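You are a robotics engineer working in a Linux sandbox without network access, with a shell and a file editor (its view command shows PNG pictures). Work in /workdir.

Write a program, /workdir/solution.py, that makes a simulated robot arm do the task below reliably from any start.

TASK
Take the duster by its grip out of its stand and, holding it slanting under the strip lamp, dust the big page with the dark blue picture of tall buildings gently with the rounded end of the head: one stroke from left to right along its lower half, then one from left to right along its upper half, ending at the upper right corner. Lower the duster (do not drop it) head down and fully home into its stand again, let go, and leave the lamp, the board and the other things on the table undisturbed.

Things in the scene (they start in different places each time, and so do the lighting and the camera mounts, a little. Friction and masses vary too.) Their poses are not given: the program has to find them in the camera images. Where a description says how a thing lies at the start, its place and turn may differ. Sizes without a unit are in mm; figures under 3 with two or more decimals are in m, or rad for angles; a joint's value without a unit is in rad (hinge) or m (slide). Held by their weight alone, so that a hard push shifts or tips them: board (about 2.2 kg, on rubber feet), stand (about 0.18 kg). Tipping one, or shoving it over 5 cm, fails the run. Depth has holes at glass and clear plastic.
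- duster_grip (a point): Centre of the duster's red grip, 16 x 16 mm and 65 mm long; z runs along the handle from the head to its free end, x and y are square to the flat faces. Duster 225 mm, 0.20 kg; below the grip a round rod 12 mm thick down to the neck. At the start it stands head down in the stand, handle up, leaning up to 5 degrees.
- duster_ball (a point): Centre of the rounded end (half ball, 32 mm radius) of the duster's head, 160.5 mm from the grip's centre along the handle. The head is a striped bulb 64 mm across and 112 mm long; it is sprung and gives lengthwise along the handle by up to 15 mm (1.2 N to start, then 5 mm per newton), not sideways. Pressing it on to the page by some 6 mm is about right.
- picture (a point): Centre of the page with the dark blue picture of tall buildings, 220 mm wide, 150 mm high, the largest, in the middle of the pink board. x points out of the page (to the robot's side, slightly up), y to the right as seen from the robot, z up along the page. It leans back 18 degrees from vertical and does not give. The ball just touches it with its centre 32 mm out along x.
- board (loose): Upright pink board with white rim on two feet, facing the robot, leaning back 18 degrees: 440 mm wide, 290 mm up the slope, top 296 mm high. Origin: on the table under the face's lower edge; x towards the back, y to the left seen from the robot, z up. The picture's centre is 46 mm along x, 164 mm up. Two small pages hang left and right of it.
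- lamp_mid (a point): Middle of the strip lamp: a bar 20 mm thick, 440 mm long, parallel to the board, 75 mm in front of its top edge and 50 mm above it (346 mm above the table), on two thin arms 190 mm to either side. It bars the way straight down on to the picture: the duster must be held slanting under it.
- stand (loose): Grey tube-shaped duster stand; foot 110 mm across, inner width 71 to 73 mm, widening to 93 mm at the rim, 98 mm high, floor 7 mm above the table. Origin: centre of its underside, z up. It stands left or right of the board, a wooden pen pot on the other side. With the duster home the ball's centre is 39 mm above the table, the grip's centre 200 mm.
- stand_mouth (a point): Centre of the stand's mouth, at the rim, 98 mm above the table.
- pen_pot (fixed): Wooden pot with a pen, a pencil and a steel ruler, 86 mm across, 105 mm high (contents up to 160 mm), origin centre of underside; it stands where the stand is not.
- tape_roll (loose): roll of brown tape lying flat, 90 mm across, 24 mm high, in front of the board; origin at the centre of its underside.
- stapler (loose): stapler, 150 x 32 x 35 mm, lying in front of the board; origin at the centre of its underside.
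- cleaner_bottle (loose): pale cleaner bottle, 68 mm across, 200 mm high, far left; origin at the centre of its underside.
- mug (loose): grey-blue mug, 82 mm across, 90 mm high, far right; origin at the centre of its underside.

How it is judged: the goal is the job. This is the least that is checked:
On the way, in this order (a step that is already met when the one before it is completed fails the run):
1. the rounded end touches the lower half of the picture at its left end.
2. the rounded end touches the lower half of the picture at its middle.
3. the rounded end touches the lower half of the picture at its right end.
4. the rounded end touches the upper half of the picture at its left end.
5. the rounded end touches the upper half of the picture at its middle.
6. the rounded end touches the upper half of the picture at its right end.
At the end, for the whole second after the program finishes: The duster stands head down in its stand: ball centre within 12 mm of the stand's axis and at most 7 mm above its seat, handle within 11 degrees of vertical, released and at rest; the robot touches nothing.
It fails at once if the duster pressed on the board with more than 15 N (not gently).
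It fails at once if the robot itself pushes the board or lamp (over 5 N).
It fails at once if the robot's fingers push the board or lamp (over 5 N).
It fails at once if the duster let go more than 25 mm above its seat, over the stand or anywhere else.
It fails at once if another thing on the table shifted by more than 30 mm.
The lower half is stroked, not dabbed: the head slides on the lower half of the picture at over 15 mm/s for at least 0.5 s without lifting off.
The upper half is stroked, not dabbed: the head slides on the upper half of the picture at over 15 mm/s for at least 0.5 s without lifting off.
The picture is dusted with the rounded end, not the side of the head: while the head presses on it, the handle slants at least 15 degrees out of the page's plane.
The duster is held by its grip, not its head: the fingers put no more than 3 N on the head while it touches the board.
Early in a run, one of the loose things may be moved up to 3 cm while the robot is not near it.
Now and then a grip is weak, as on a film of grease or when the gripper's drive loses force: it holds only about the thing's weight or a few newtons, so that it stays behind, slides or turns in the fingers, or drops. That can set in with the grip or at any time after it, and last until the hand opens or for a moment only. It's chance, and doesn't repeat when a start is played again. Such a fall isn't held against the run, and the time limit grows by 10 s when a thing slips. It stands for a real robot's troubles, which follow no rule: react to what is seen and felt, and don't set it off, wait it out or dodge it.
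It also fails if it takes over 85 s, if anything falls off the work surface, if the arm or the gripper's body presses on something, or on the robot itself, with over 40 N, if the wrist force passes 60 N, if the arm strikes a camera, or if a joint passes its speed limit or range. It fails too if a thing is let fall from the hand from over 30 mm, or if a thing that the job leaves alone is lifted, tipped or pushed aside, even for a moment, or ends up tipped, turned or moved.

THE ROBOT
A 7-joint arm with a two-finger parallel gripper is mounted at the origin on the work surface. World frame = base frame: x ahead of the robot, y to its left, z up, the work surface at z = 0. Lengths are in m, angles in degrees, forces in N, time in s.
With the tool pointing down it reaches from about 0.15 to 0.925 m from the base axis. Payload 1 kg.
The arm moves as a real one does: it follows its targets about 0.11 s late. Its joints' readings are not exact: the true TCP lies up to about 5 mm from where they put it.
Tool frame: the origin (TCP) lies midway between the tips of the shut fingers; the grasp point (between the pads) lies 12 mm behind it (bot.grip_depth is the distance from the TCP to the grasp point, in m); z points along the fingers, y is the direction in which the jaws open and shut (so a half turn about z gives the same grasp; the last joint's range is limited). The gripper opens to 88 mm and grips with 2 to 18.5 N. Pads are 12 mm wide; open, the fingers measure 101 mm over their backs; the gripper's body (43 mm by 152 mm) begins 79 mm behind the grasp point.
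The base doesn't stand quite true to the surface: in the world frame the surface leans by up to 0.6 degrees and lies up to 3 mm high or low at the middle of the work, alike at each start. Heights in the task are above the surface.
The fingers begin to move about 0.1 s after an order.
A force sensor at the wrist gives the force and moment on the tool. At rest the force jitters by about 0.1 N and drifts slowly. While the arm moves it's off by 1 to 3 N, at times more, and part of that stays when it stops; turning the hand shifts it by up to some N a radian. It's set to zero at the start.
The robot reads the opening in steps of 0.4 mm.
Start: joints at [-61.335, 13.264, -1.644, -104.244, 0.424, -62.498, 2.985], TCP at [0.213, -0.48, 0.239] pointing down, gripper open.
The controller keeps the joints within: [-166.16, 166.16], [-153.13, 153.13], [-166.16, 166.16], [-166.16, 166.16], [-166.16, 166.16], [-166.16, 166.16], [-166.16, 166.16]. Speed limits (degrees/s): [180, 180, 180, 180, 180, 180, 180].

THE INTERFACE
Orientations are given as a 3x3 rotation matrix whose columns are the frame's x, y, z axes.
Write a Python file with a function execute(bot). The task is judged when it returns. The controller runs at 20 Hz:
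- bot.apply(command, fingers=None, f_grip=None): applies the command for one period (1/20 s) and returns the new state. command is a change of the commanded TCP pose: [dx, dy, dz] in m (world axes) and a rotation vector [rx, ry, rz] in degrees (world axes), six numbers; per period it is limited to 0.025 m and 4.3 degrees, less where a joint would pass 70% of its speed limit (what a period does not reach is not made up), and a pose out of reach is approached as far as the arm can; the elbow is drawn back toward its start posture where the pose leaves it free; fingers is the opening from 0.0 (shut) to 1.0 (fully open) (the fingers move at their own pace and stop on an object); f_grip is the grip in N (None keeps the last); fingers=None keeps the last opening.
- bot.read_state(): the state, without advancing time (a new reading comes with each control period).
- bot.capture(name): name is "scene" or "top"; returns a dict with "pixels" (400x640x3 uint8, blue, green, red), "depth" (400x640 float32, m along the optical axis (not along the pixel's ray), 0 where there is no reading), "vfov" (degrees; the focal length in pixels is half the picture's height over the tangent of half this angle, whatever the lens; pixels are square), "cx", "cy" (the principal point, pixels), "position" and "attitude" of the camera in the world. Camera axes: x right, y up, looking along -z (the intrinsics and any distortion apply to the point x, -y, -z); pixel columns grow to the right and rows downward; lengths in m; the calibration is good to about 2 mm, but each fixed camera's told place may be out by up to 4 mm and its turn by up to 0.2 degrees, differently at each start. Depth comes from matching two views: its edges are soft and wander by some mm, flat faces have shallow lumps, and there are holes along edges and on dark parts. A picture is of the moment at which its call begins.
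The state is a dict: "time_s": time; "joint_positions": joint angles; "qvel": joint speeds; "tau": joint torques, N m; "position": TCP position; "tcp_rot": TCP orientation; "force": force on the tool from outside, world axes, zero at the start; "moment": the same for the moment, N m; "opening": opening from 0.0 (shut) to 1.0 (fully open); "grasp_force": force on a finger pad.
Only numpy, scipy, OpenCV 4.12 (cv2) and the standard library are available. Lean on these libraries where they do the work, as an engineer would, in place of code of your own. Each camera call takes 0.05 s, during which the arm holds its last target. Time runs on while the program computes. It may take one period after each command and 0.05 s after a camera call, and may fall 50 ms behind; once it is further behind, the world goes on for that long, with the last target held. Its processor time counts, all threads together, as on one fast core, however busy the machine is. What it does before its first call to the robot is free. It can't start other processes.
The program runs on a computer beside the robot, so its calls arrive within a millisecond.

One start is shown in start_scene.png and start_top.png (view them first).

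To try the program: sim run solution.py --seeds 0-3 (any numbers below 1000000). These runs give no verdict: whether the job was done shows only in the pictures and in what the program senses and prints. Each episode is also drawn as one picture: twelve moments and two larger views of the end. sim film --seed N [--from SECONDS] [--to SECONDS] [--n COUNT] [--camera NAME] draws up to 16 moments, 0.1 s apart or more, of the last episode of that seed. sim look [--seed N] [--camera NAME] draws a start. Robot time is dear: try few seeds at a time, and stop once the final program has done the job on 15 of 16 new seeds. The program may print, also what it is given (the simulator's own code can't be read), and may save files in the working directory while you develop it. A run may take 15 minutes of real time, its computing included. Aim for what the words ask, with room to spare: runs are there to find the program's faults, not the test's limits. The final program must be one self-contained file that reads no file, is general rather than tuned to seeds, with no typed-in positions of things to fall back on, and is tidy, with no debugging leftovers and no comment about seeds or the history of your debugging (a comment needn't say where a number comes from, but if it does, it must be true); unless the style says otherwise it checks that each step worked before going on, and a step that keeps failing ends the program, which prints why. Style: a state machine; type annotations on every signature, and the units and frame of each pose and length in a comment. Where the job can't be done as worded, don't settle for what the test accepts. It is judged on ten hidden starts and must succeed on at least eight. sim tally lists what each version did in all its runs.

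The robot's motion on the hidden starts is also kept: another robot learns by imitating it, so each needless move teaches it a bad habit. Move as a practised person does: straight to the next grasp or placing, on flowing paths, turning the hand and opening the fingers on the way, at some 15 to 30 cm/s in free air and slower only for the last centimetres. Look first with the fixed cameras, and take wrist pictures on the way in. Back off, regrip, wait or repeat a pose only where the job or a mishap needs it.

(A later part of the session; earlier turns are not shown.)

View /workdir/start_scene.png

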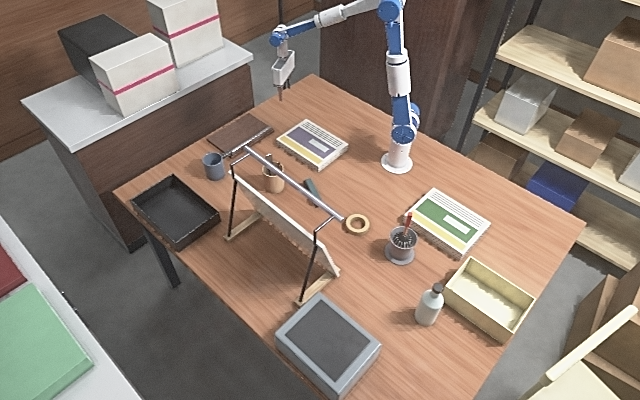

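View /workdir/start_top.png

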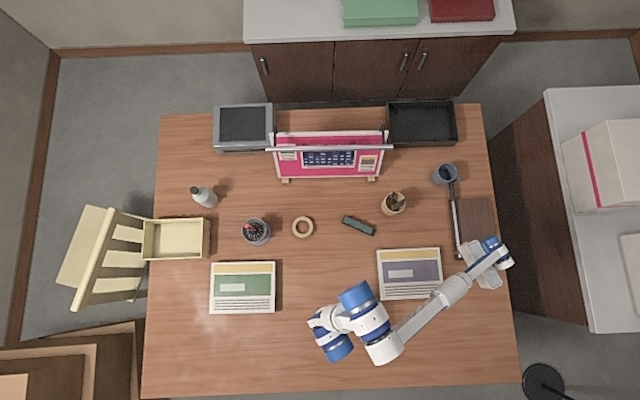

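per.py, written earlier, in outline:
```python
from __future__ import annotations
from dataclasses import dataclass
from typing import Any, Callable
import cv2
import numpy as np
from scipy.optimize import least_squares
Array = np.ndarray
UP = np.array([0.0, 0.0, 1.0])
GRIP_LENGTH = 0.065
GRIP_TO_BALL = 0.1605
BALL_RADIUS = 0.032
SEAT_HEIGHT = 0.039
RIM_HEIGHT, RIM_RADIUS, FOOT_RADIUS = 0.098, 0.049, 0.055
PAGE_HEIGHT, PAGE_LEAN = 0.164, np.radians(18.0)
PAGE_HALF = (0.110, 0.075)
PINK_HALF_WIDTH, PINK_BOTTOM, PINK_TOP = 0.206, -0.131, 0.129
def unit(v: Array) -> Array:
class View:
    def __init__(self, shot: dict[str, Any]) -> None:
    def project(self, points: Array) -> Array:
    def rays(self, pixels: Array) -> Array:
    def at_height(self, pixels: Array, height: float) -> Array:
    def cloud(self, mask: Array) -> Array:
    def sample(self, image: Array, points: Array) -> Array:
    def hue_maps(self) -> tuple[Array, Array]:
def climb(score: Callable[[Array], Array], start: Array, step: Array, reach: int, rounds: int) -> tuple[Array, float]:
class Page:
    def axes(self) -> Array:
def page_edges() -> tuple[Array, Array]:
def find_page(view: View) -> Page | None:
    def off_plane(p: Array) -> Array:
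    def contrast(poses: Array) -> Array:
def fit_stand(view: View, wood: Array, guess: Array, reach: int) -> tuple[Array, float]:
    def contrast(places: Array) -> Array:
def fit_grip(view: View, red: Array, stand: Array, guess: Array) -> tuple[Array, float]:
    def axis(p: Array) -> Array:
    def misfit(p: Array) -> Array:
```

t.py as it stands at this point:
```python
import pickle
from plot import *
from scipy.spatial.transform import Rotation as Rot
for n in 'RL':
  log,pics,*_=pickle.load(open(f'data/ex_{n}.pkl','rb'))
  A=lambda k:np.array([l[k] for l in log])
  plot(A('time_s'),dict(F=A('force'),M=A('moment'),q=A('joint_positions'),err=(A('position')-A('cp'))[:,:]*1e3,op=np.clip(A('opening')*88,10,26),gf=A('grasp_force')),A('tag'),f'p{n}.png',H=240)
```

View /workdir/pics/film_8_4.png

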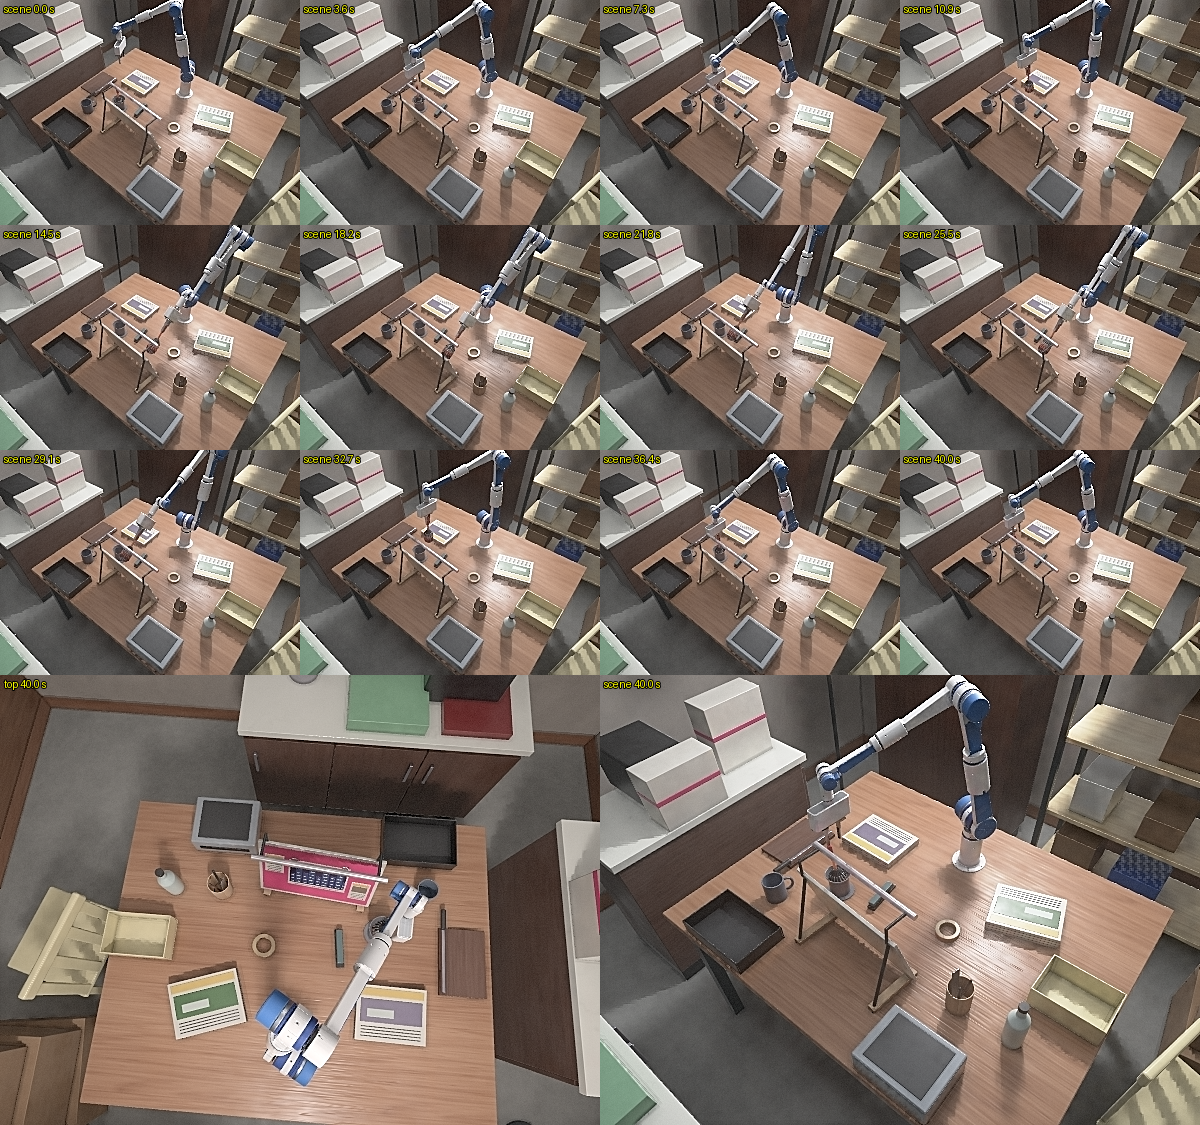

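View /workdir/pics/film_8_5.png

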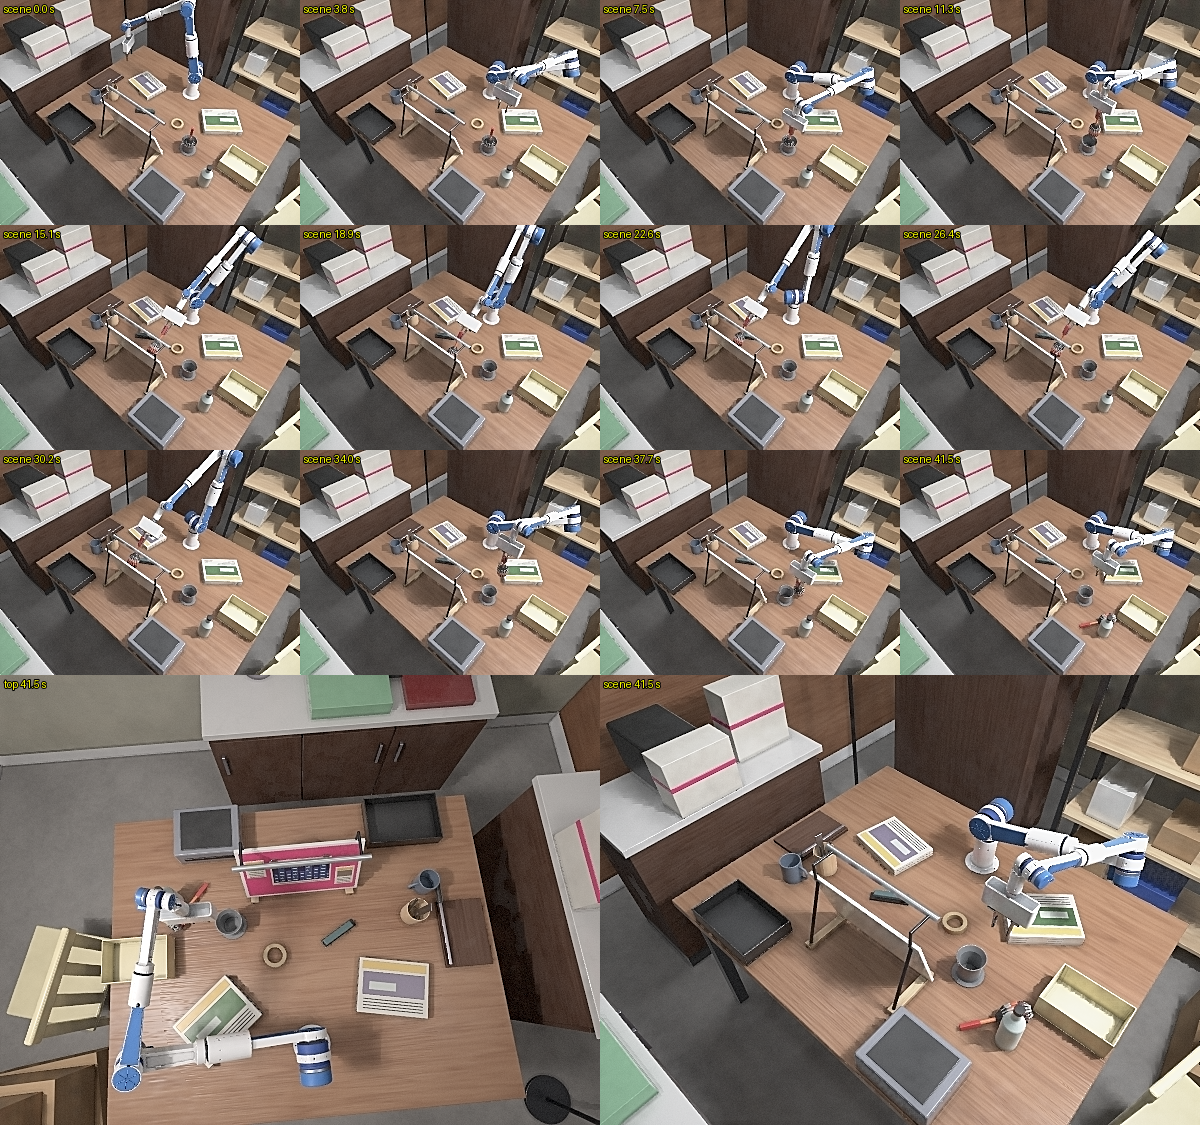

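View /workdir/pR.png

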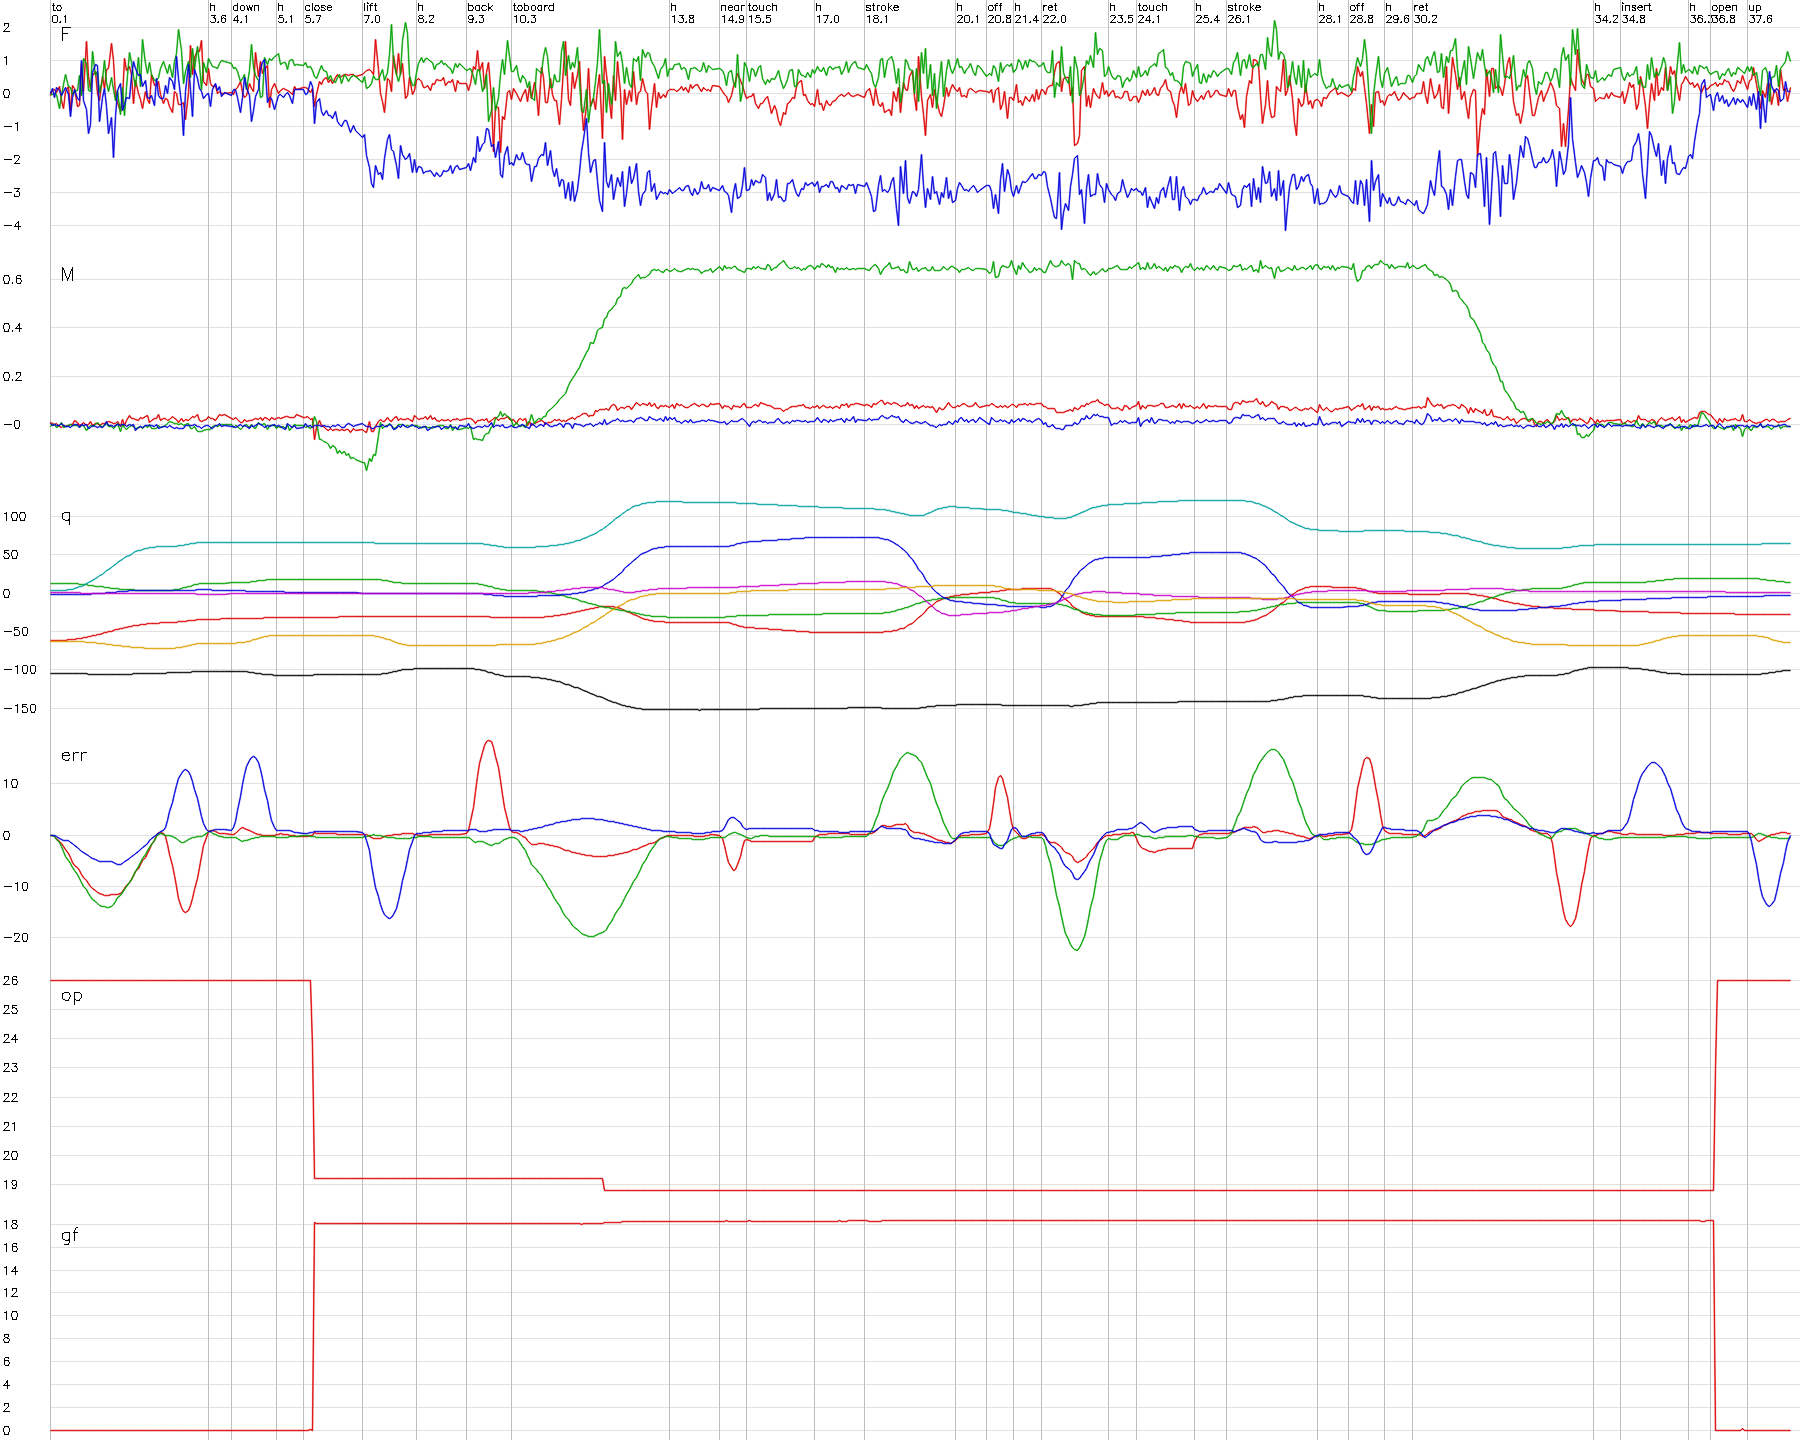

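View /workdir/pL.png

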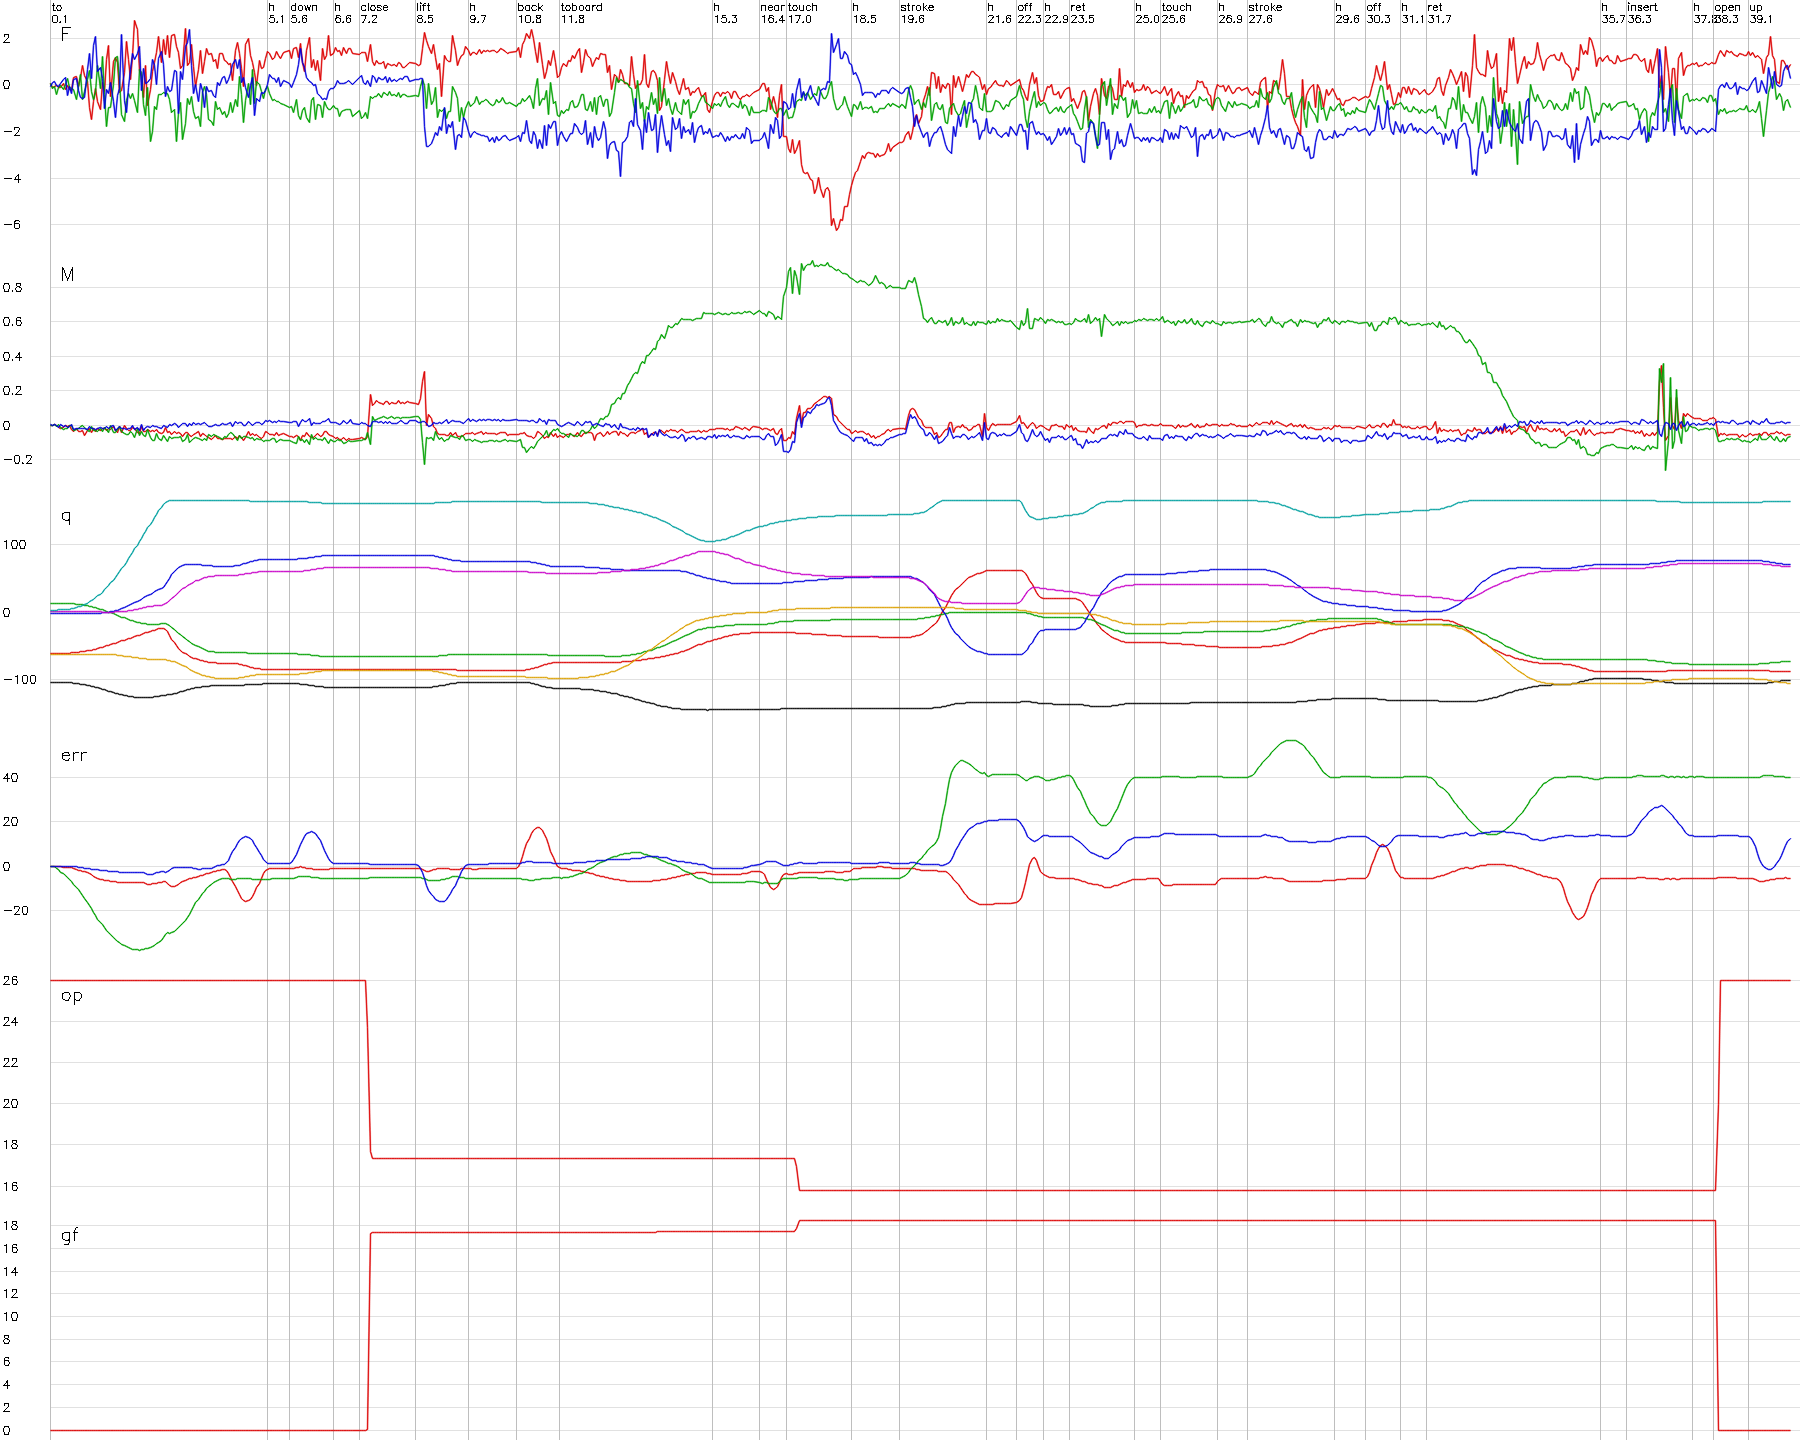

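```bash
cd /workdir; cat > t.py <<'E'
import pickle
from per import *
from scipy.spatial.transform import Rotation as Rot
np.set_printoptions(precision=4,suppress=True,linewidth=150)
D=[pickle.load(open(f'data/ex_{n}.pkl','rb')) for n in 'RL']
log=D[0][0]+D[1][0]
A=lambda k:np.array([l[k] for l in log])
q=np.radians(A('joint_positions'))[::5];P=A('position')[::5];R=A('tcp_rot')[::5]
import itertools
best=[]
for sg in itertools.product([1,-1],repeat=7):
  M=Rot.identity(len(q))
  for i in range(7): M=M*Rot.from_rotvec(np.outer(q[:,i]*sg[i],[0,0,1] if i%2==0 else [0,1,0]))
  T=M.inv()*Rot.from_matrix(R); best.append(((T*T.mean().inv()).magnitude().mean(),sg,T.mean().as_matrix()))
best.sort(key=lambda b:b[0]); print(best[0],best[1][0]); sg=best[0][1]
M=Rot.identity(len(q)); cols=[M.as_matrix()[:,:,2:]]
for i in range(7):
  M=M*Rot.from_rotvec(np.outer(q[:,i]*sg[i],[0,0,1] if i%2==0 else [0,1,0])); m=M.as_matrix(); cols.append(m[:,:,:2] if i%2==0 else m[:,:,[0,2]])
X=np.concatenate(cols,2).reshape(-1,15); co=np.linalg.lstsq(X,P.ravel(),rcond=1e-4)[0]; print(co,(X@co-P.ravel()).std())
rows=[]
for log,pics,c,yaw,st,g in D:
  for cam in (1,2):
    r=[]
    for i in (1,2,3,4,5,8):
      s=pics[i][0]; v=View(pics[i][cam]); p=s['position']; z=s['tcp_rot'][:,2]
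      u0,v0=v.project(p+z*.04).round().astype(int)-37
      im=cv2.resize(v.bgr[v0:v0+75,u0:u0+75].astype('u1'),None,fx=4,fy=4,interpolation=cv2.INTER_CUBIC)
      for x in (p,p+z*.1355,p+z*.1675,p-z*.0905):
        cv2.circle(im,tuple(((v.project(x)-[u0,v0]+.5)*4).astype(int).tolist()),2,(0,255,0),-1)
      r.append(im)
    rows.append(np.hstack(r))
cv2.imwrite('d.png',np.vstack(rows))
E
python3 t.py
```

View /workdir/d.png

```text
(np.float64(5.164776471238311e-16), (1, 1, 1, -1, 1, -1, 1), array([[-1., -0.,  0.],
       [ 0., -1.,  0.],
       [ 0.,  0.,  1.]])) 0.6025752559039039
[ 0.2298  0.      0.0644  0.      0.5207  0.     -0.0603  0.      0.4585 -0.     -0.0351 -0.      0.2867 -0.      0.    ] 1.0301138018529343e-15
```

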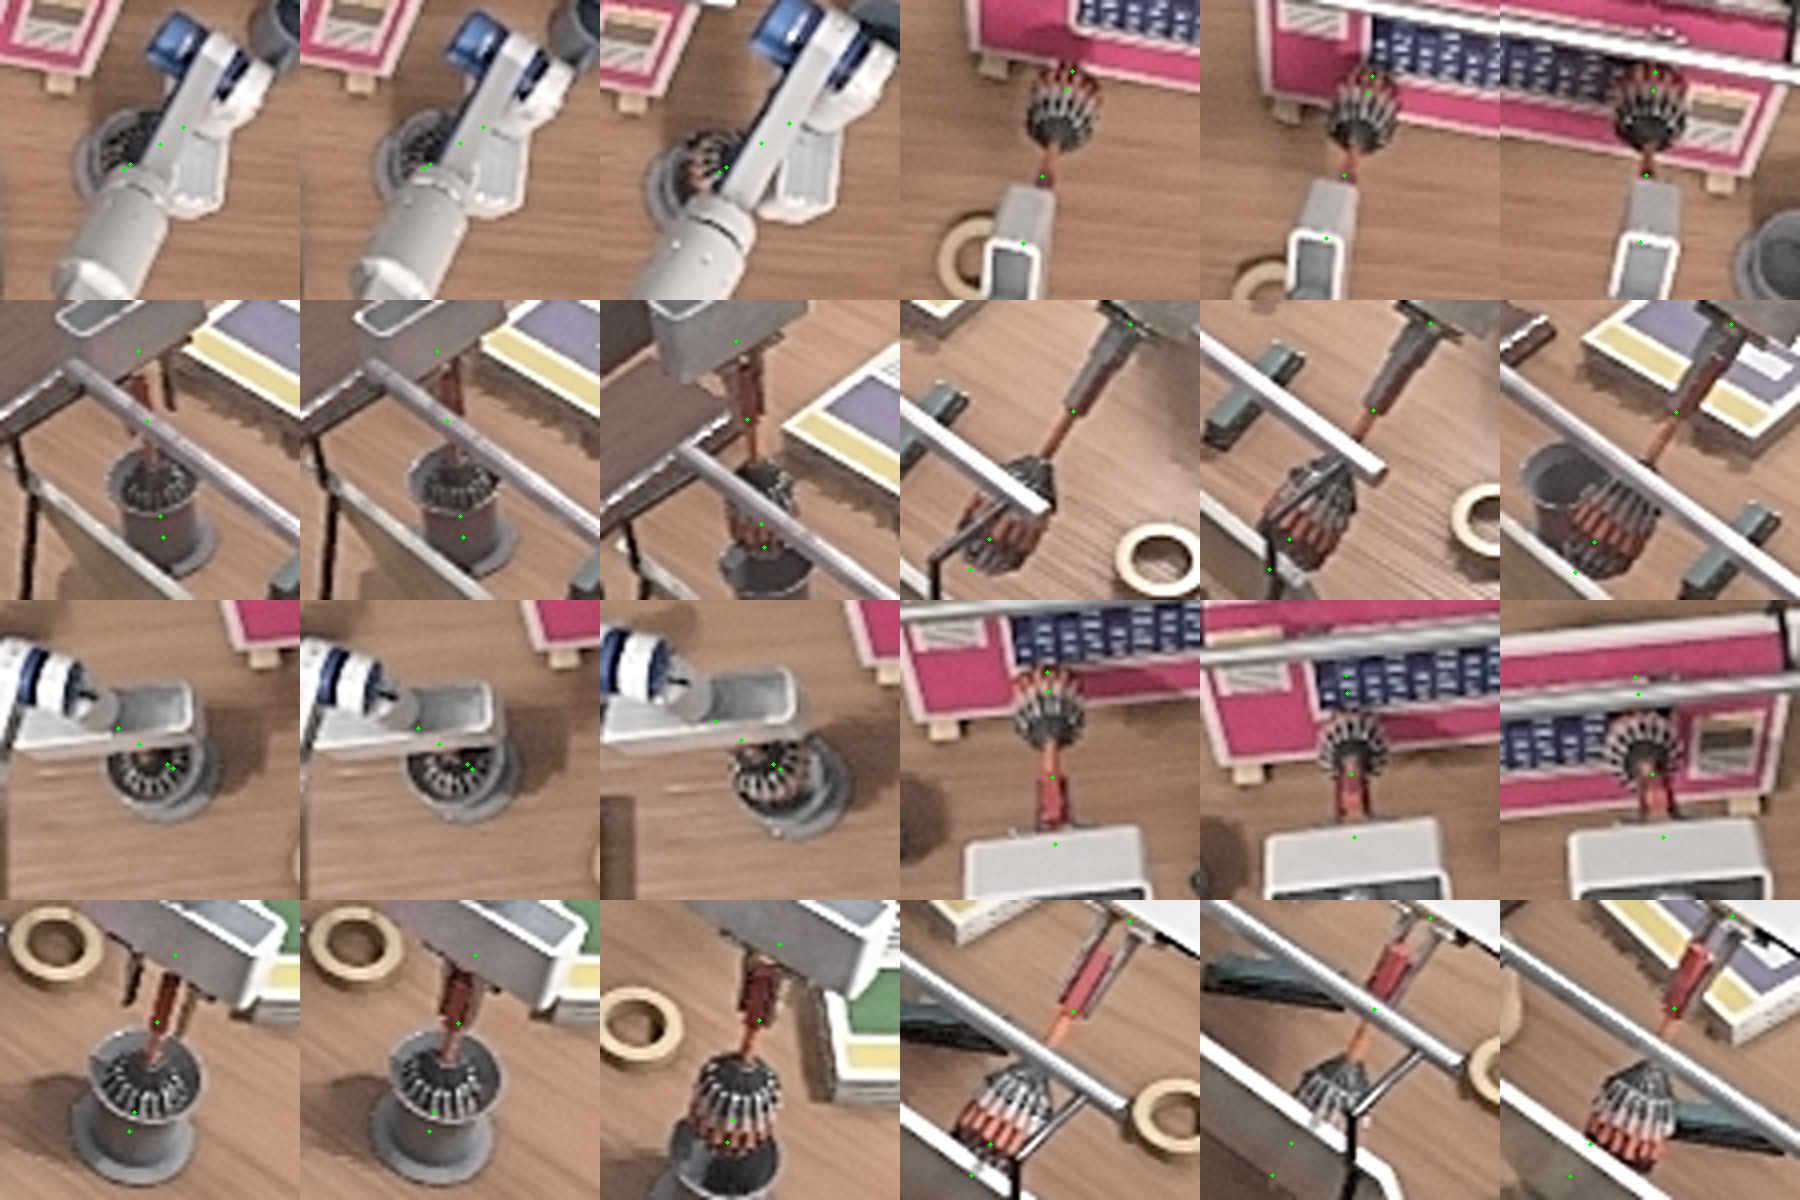

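```bash
cd /workdir; cat > kin.py <<'E'
import numpy as np
from scipy.spatial.transform import Rotation as Rot
OFF=np.array([[0,.0644,0],[0,0,.5207],[0,-.0603,0],[0,0,.4585],[0,-.0351,0],[0,0,.2867],[0,0,0]]);SG=[1,1,1,-1,1,-1,1]
Q0=np.radians([-61.335, 13.264, -1.644, -104.244, 0.424, -62.498, 2.985]); LIM=np.radians([166.16,153.13]+[166.16]*5)
def fk(q):
    R=np.eye(3);p=np.array([0,0,.2298]);ax=[];ps=[]
    for i in range(7):
        c,s=np.cos(q[i]*SG[i]),np.sin(q[i]*SG[i])
        ax.append(SG[i]*R[:,2 if i%2==0 else 1]);ps.append(p)
        R=R@(np.array([[c,-s,0],[s,c,0],[0,0,1]]) if i%2==0 else np.array([[c,0,s],[0,1,0],[-s,0,c]])); p=p+R@OFF[i]
    ax=np.array(ax);ps=np.array(ps)
    return p,R@np.diag([-1,-1,1.]),np.vstack([np.cross(ax,p-ps).T,ax.T]),ps
def ik(q,p,R,k,W=np.ones(7),lam=1e-3,it=3):
    for i in range(it):
        a,B,J,_=fk(q); e=np.r_[p-a,Rot.from_matrix(R@B.T).as_rotvec()]
        Ji=J.T@np.linalg.inv(J@J.T+lam**2*np.eye(6))
        q=q+Ji@e+((np.eye(7)-Ji@J)@(k*W*(Q0-q)) if i==0 else 0)
    return q
E
cat > t.py <<'E'
import pickle
from kin import *
from per import *
np.set_printoptions(precision=3,suppress=True,linewidth=150)
log,pics,c,yaw,st,g=pickle.load(open('data/ex_R.pkl','rb'))
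qm=np.array([l['joint_positions'] for l in log])
for name,W in dict(all=np.ones(7),q3=np.eye(7)[2]).items():
 for k in (0,.003,.01,.03,.1,.3):
  for hold in (0,1):
   q=Q0;Q=[];pp=None
   for l in log:
     mv=pp is None or np.abs(l['cp']-pp).max()>0; pp=l['cp']
     q=ik(q,l['cp'],l['cR'],k*(mv or hold),W);Q.append(q)
   print(name,k,hold,np.sqrt(((np.degrees(Q)[:-2]-qm[2:])**2).mean(0)))
for n in 'RL':
  log,pics,c,yaw,st,g=pickle.load(open(f'data/ex_{n}.pkl','rb')); pg=Page(c,yaw)
  for s,*_ in pics: print(n,(s['position']+s['tcp_rot'][:,2]*.1355-c)@pg.axes*1e3-[32,0,0],Rot.from_matrix(s['tcp_rot']@s['cR'].T).as_rotvec(degrees=True),s['joint_positions'].round(0))
E
python3 t.py
```

```text
all 0 0 [15.485  5.692 19.169  2.49  15.879  1.719 14.84 ]
all 0 1 [15.485  5.692 19.169  2.49  15.879  1.719 14.84 ]
all 0.003 0 [5.058 0.958 5.465 1.021 9.05  0.618 9.394]
all 0.003 1 [ 5.659  0.853  5.31   1.009 10.542  0.74  10.927]
all 0.01 0 [14.957  1.986 13.757  2.067 20.225  2.104 20.655]
all 0.01 1 [17.618  2.392 15.838  2.332 23.847  2.81  24.312]
all 0.03 0 [20.347  3.194 17.331  2.624 30.773  4.073 31.466]
all 0.03 1 [20.666  3.487 17.332  2.67  32.675  4.445 33.451]
all 0.1 0 [20.29   3.961 16.4    2.682 35.562  5.021 36.484]
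all 0.1 1 [20.281  4.029 16.319  2.703 36.188  5.139 37.144]
all 0.3 0 [20.1    4.14  15.982  2.71  37.048  5.308 38.05 ]
all 0.3 1 [20.072  4.145 15.95   2.725 37.331  5.332 38.356]
q3 0 0 [15.485  5.692 19.169  2.49  15.879  1.719 14.84 ]
q3 0 1 [15.485  5.692 19.169  2.49  15.879  1.719 14.84 ]
q3 0.003 0 [15.279  5.279 18.425  2.384 15.996  1.539 14.988]
q3 0.003 1 [15.299  5.236 18.332  2.363 16.192  1.515 15.173]
q3 0.01 0 [14.586  4.371 16.557  2.122 16.274  1.245 15.352]
q3 0.01 1 [14.301  4.077 15.815  2.009 16.63   1.182 15.716]
q3 0.03 0 [12.03   2.57  11.628  1.424 16.759  0.962 15.953]
q3 0.03 1 [11.608  2.433 10.94   1.293 17.303  0.9   16.44 ]
q3 0.1 0 [ 9.478  1.952  7.938  0.829 19.988  0.899 18.726]
q3 0.1 1 [11.77   2.773 10.521  0.796 22.337  1.746 20.491]
q3 0.3 0 [16.081  3.806 14.851  1.292 25.747  3.13  23.412]
q3 0.3 1 [17.908  4.121 16.375  1.44  26.88   3.622 24.341]
R [ 65.075 280.018 -77.799] [-0.119 -0.011 -0.002] [ -33.   13.    4. -102.   -1.  -65.   66.]
R [  40.739  279.809 -154.558] [-0.078  0.043  0.002] [ -32.   18.    1. -107.   -1.  -55.   66.]
R [  40.357  279.945 -154.259] [-0.091  0.015  0.005] [ -31.   18.    0. -107.   -0.  -55.   66.]
R [ 74.458 280.011 -49.373] [-0.104 -0.002  0.001] [-30.  13.  -0. -99.  -0. -69.  65.]
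R [ 40.105 -89.232 -37.404] [-0.066  0.016 -0.074] [ -38.  -31.   61. -152.    7.   -0.  118.]
R [ -7.968 -89.434 -37.318] [-0.068  0.015 -0.059] [ -51.  -27.   73. -150.   15.    5.  111.]
R [ -7.922  90.697 -37.303] [-0.061  0.01  -0.075] [   1.   -6.  -14. -145.  -26.   10.  110.]
R [ -8.1   -89.162  40.991] [-0.074 -0.006 -0.093] [ -39.  -25.   54. -142.   -5.   -7.  122.]
R [-7.99  95.787 50.406] [-0.064  0.041 -0.082] [   8.  -12.  -18. -133.    4.   -8.   81.]
R [ 74.077 280.251 -49.271] [-0.105  0.    -0.007] [-23.  14.  -9. -97.   2. -69.  63.]
R [ 64.544 280.152 -78.827] [-0.126 -0.041  0.003] [ -28.   14.   -3. -101.    1.  -65.   65.]
L [ 136.108 -308.115 -100.642] [ 0.026 -0.035  0.758] [ -85.  -62.   78. -106.   60.  -92.  164.]
L [ 111.356 -308.259 -176.763] [ 0.027 -0.03   0.778] [ -86.  -66.   84. -112.   66.  -86.  161.]
L [ 111.562 -308.718 -177.187] [0.087 0.018 0.783] [ -86.  -66.   85. -112.   66.  -86.  161.]
L [ 145.49  -308.251  -72.265] [ 0.029 -0.009  0.777] [ -86.  -62.   75. -104.   60.  -96.  164.]
L [ 42.405 -82.724 -38.43 ] [-0.608  0.047  0.376] [ -31.  -18.   42. -145.   70.   -1.  124.]
L [ -6.801 -84.616 -36.974] [-0.579 -0.039  0.524] [ -37.  -11.   52. -143.   51.    7.  144.]
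L [ 14.633  52.123 -24.234] [-1.212  0.45  -0.757] [  62.   -0.  -63. -134.   13.    3.  166.]
L [   2.144 -126.736   49.206] [-1.043  0.841 -0.94 ] [ -52.  -29.   64. -134.   41.  -14.  165.]
L [ 2.231 58.129 59.104] [-1.051  0.847 -0.926] [ -18.   -9.    8. -128.   32.  -14.  143.]
L [ 155.287 -350.448  -62.511] [-1.375  0.839  0.171] [ -88.  -70.   70.  -99.   65. -106.  166.]
L [ 145.502 -350.612  -91.893] [-1.369  0.805  0.201] [ -89.  -73.   70. -101.   68. -105.  164.]
```

```bash
cd /workdir; cat > t.py <<'E'
import pickle
from per import *
np.set_printoptions(precision=1,suppress=True,linewidth=150)
out=[]
for n in 'RL':
  log,pics,c,yaw,st,g=pickle.load(open(f'data/ex_{n}.pkl','rb')); pg=Page(c,yaw)
  for i,(s,a,b) in enumerate(pics):
    v=View(a);vs=View(b); p=find_page(v); print(n,i,s['time_s'],p and ((p.centre-c)*1e3,np.degrees(p.yaw-yaw)),[((f[0]-st)*1e3,round(f[1],2)) for f in [fit_stand(w,w.hue_maps()[0],st,8) for w in (v,vs)]])
    if i in (3,4,5,6,7,8):
      im=np.full((300,300,3),255,'u1'); R=s['tcp_rot']; back=-pg.axes[:,0]*[1,1,0]; back=unit(back)
      for w,col in ((v,(0,0,255)),(vs,(255,0,0))):
        P=w.cloud(w.depth>0)-s['position']; P=P[abs(P@pg.axes[:,1])<.02]
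        for x,z in np.c_[P@back,P[:,2]]*1e3:
          if abs(x)<300 and abs(z)<300: cv2.circle(im,(int(60+x),int(90-z)),1,col,-1)
      bl=R[:,2]*.1355; cv2.circle(im,(int(60+bl@back*1e3),int(90-bl[2]*1e3)),32,(0,160,0)); cv2.line(im,(60,90),(int(60+bl@back*1e3),int(90-bl[2]*1e3)),(0,160,0))
      e=[pg.centre+pg.axes[:,2]*k-s['position'] for k in(-.15,.14)]; cv2.line(im,*[(int(60+x@back*1e3),int(90-x[2]*1e3)) for x in e],(0,160,0))
      out.append(im)
cv2.imwrite('d.png',np.vstack([np.hstack(out[:6]),np.hstack(out[6:])]))
E
python3 t.py
```

View /workdir/d.png

```text
R 0 3.95 (array([17.5, -8.5,  0. ]), np.float64(-0.14363075993912583)) [(array([1.2, 1.3, 0. ]), 0.24), (array([-7.7, -0.7,  0. ]), 0.4)]
R 1 5.55 (array([17.6, -8.6,  0. ]), np.float64(-0.25529818807988736)) [(array([0.3, 0.2, 0. ]), 0.19), (array([-8.8, -1. ,  0. ]), 0.4)]
R 2 6.85 (array([17.4, -8.4,  0. ]), np.float64(-0.19388382241169555)) [(array([-1.5,  1. ,  0. ]), 0.19), (array([-9.2, -0.8,  0. ]), 0.41)]
R 3 9.15 (array([17.5, -8.4,  0. ]), np.float64(-0.16683511069190954)) [(array([-2.8,  1.5,  0. ]), 0.23), (array([-9.2,  0.8,  0. ]), 0.36)]
R 4 14.75 (array([17.8, -8.4,  0. ]), np.float64(-0.28576994868652794)) [(array([-3.5,  0.2,  0. ]), 0.48), (array([-10.8,   0. ,   0. ]), 0.44)]
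R 5 17.95 (array([17.5, -8.3,  0. ]), np.float64(-0.17105676775789763)) [(array([-3.5,  0.2,  0. ]), 0.49), (array([-11.3,   0.7,   0. ]), 0.45)]
R 6 20.65 (array([17.6, -8.3,  0. ]), np.float64(-0.13622710508048627)) [(array([-3.5,  0.2,  0. ]), 0.48), (array([-13.7,  -3.7,   0. ]), 0.37)]
R 7 25.95 (array([ 17.6, -10.1,   0. ]), np.float64(-0.05433291699964621)) [(array([-3.5,  0.2,  0. ]), 0.49), (array([-11.2,   0. ,   0. ]), 0.44)]
R 8 28.65 (array([17.6, -7.8,  0. ]), np.float64(0.025419066875126434)) [(array([-3.5,  0.2,  0. ]), 0.48), (array([-10.7,   0. ,   0. ]), 0.29)]
R 9 34.65 (array([17.6, -8.2,  0. ]), np.float64(-0.16033312020968152)) [(array([-3.8,  2. ,  0. ]), 0.23), (array([-9.8,  0.2,  0. ]), 0.35)]
R 10 38.55 (array([17.8, -8.3,  0. ]), np.float64(-0.2241131946334089)) [(array([-2.5,  3. ,  0. ]), 0.23), (array([-8.7,  0.5,  0. ]), 0.41)]
L 0 5.45 (array([-25.8,  11.8,   0. ]), np.float64(0.03878452193023756)) [(array([-1.5,  0. ,  0. ]), 0.27), (array([-2.3, -2.3,  0. ]), 0.63)]
L 1 7.05 (array([-25.9,  11.7,   0. ]), np.float64(0.08590572516919205)) [(array([-0.5,  0. ,  0. ]), 0.27), (array([-2.5, -2.5,  0. ]), 0.63)]
L 2 8.35 (array([-25.7,  11.7,   0. ]), np.float64(0.018229515237305788)) [(array([0., 0., 0.]), 0.27), (array([-3.5, -4.5,  0. ]), 0.63)]
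L 3 10.65 (array([-25.9,  11.9,   0. ]), np.float64(-0.001159725654780178)) [(array([-4.5, -3.5,  0. ]), 0.29), (array([-2. , -3.7,  0. ]), 0.46)]
L 4 16.25 (array([-25.5,  11.6,   0. ]), np.float64(-0.06913109996616883)) [(array([-0.2, -2.7,  0. ]), 0.48), (array([-2.5, -3.5,  0. ]), 0.67)]
L 5 19.45 (array([-25.4,  12. ,   0. ]), np.float64(-0.12922431491079914)) [(array([-0.5, -2.3,  0. ]), 0.48), (array([-1.7, -2.8,  0. ]), 0.67)]
L 6 22.15 (array([-25.6,  11.8,   0. ]), np.float64(0.1482601111100258)) [(array([-0.8, -2.5,  0. ]), 0.5), (array([-3.5, -4.5,  0. ]), 0.66)]
L 7 27.45 (array([-25.5,  11.7,   0. ]), np.float64(-0.06364948521085644)) [(array([-0.2, -2.7,  0. ]), 0.37), (array([-2.5, -5. ,  0. ]), 0.67)]
L 8 30.15 (array([-25.7,  11.9,   0. ]), np.float64(-0.010747667536155034)) [(array([-0.5, -2.2,  0. ]), 0.49), (array([-3.5, -5.5,  0. ]), 0.66)]
L 9 36.15 (array([-25.8,  11.6,   0. ]), np.float64(0.1114695827091666)) [(array([-0.8, -3.2,  0. ]), 0.34), (array([-3.2, -5.3,  0. ]), 0.66)]
L 10 40.05 (array([-25.7,  11.8,   0. ]), np.float64(0.06479645716811334)) [(array([ 17.8, -17.5,   0. ]), 0.43), (array([ 15.7, -20.3,   0. ]), 0.66)]
```

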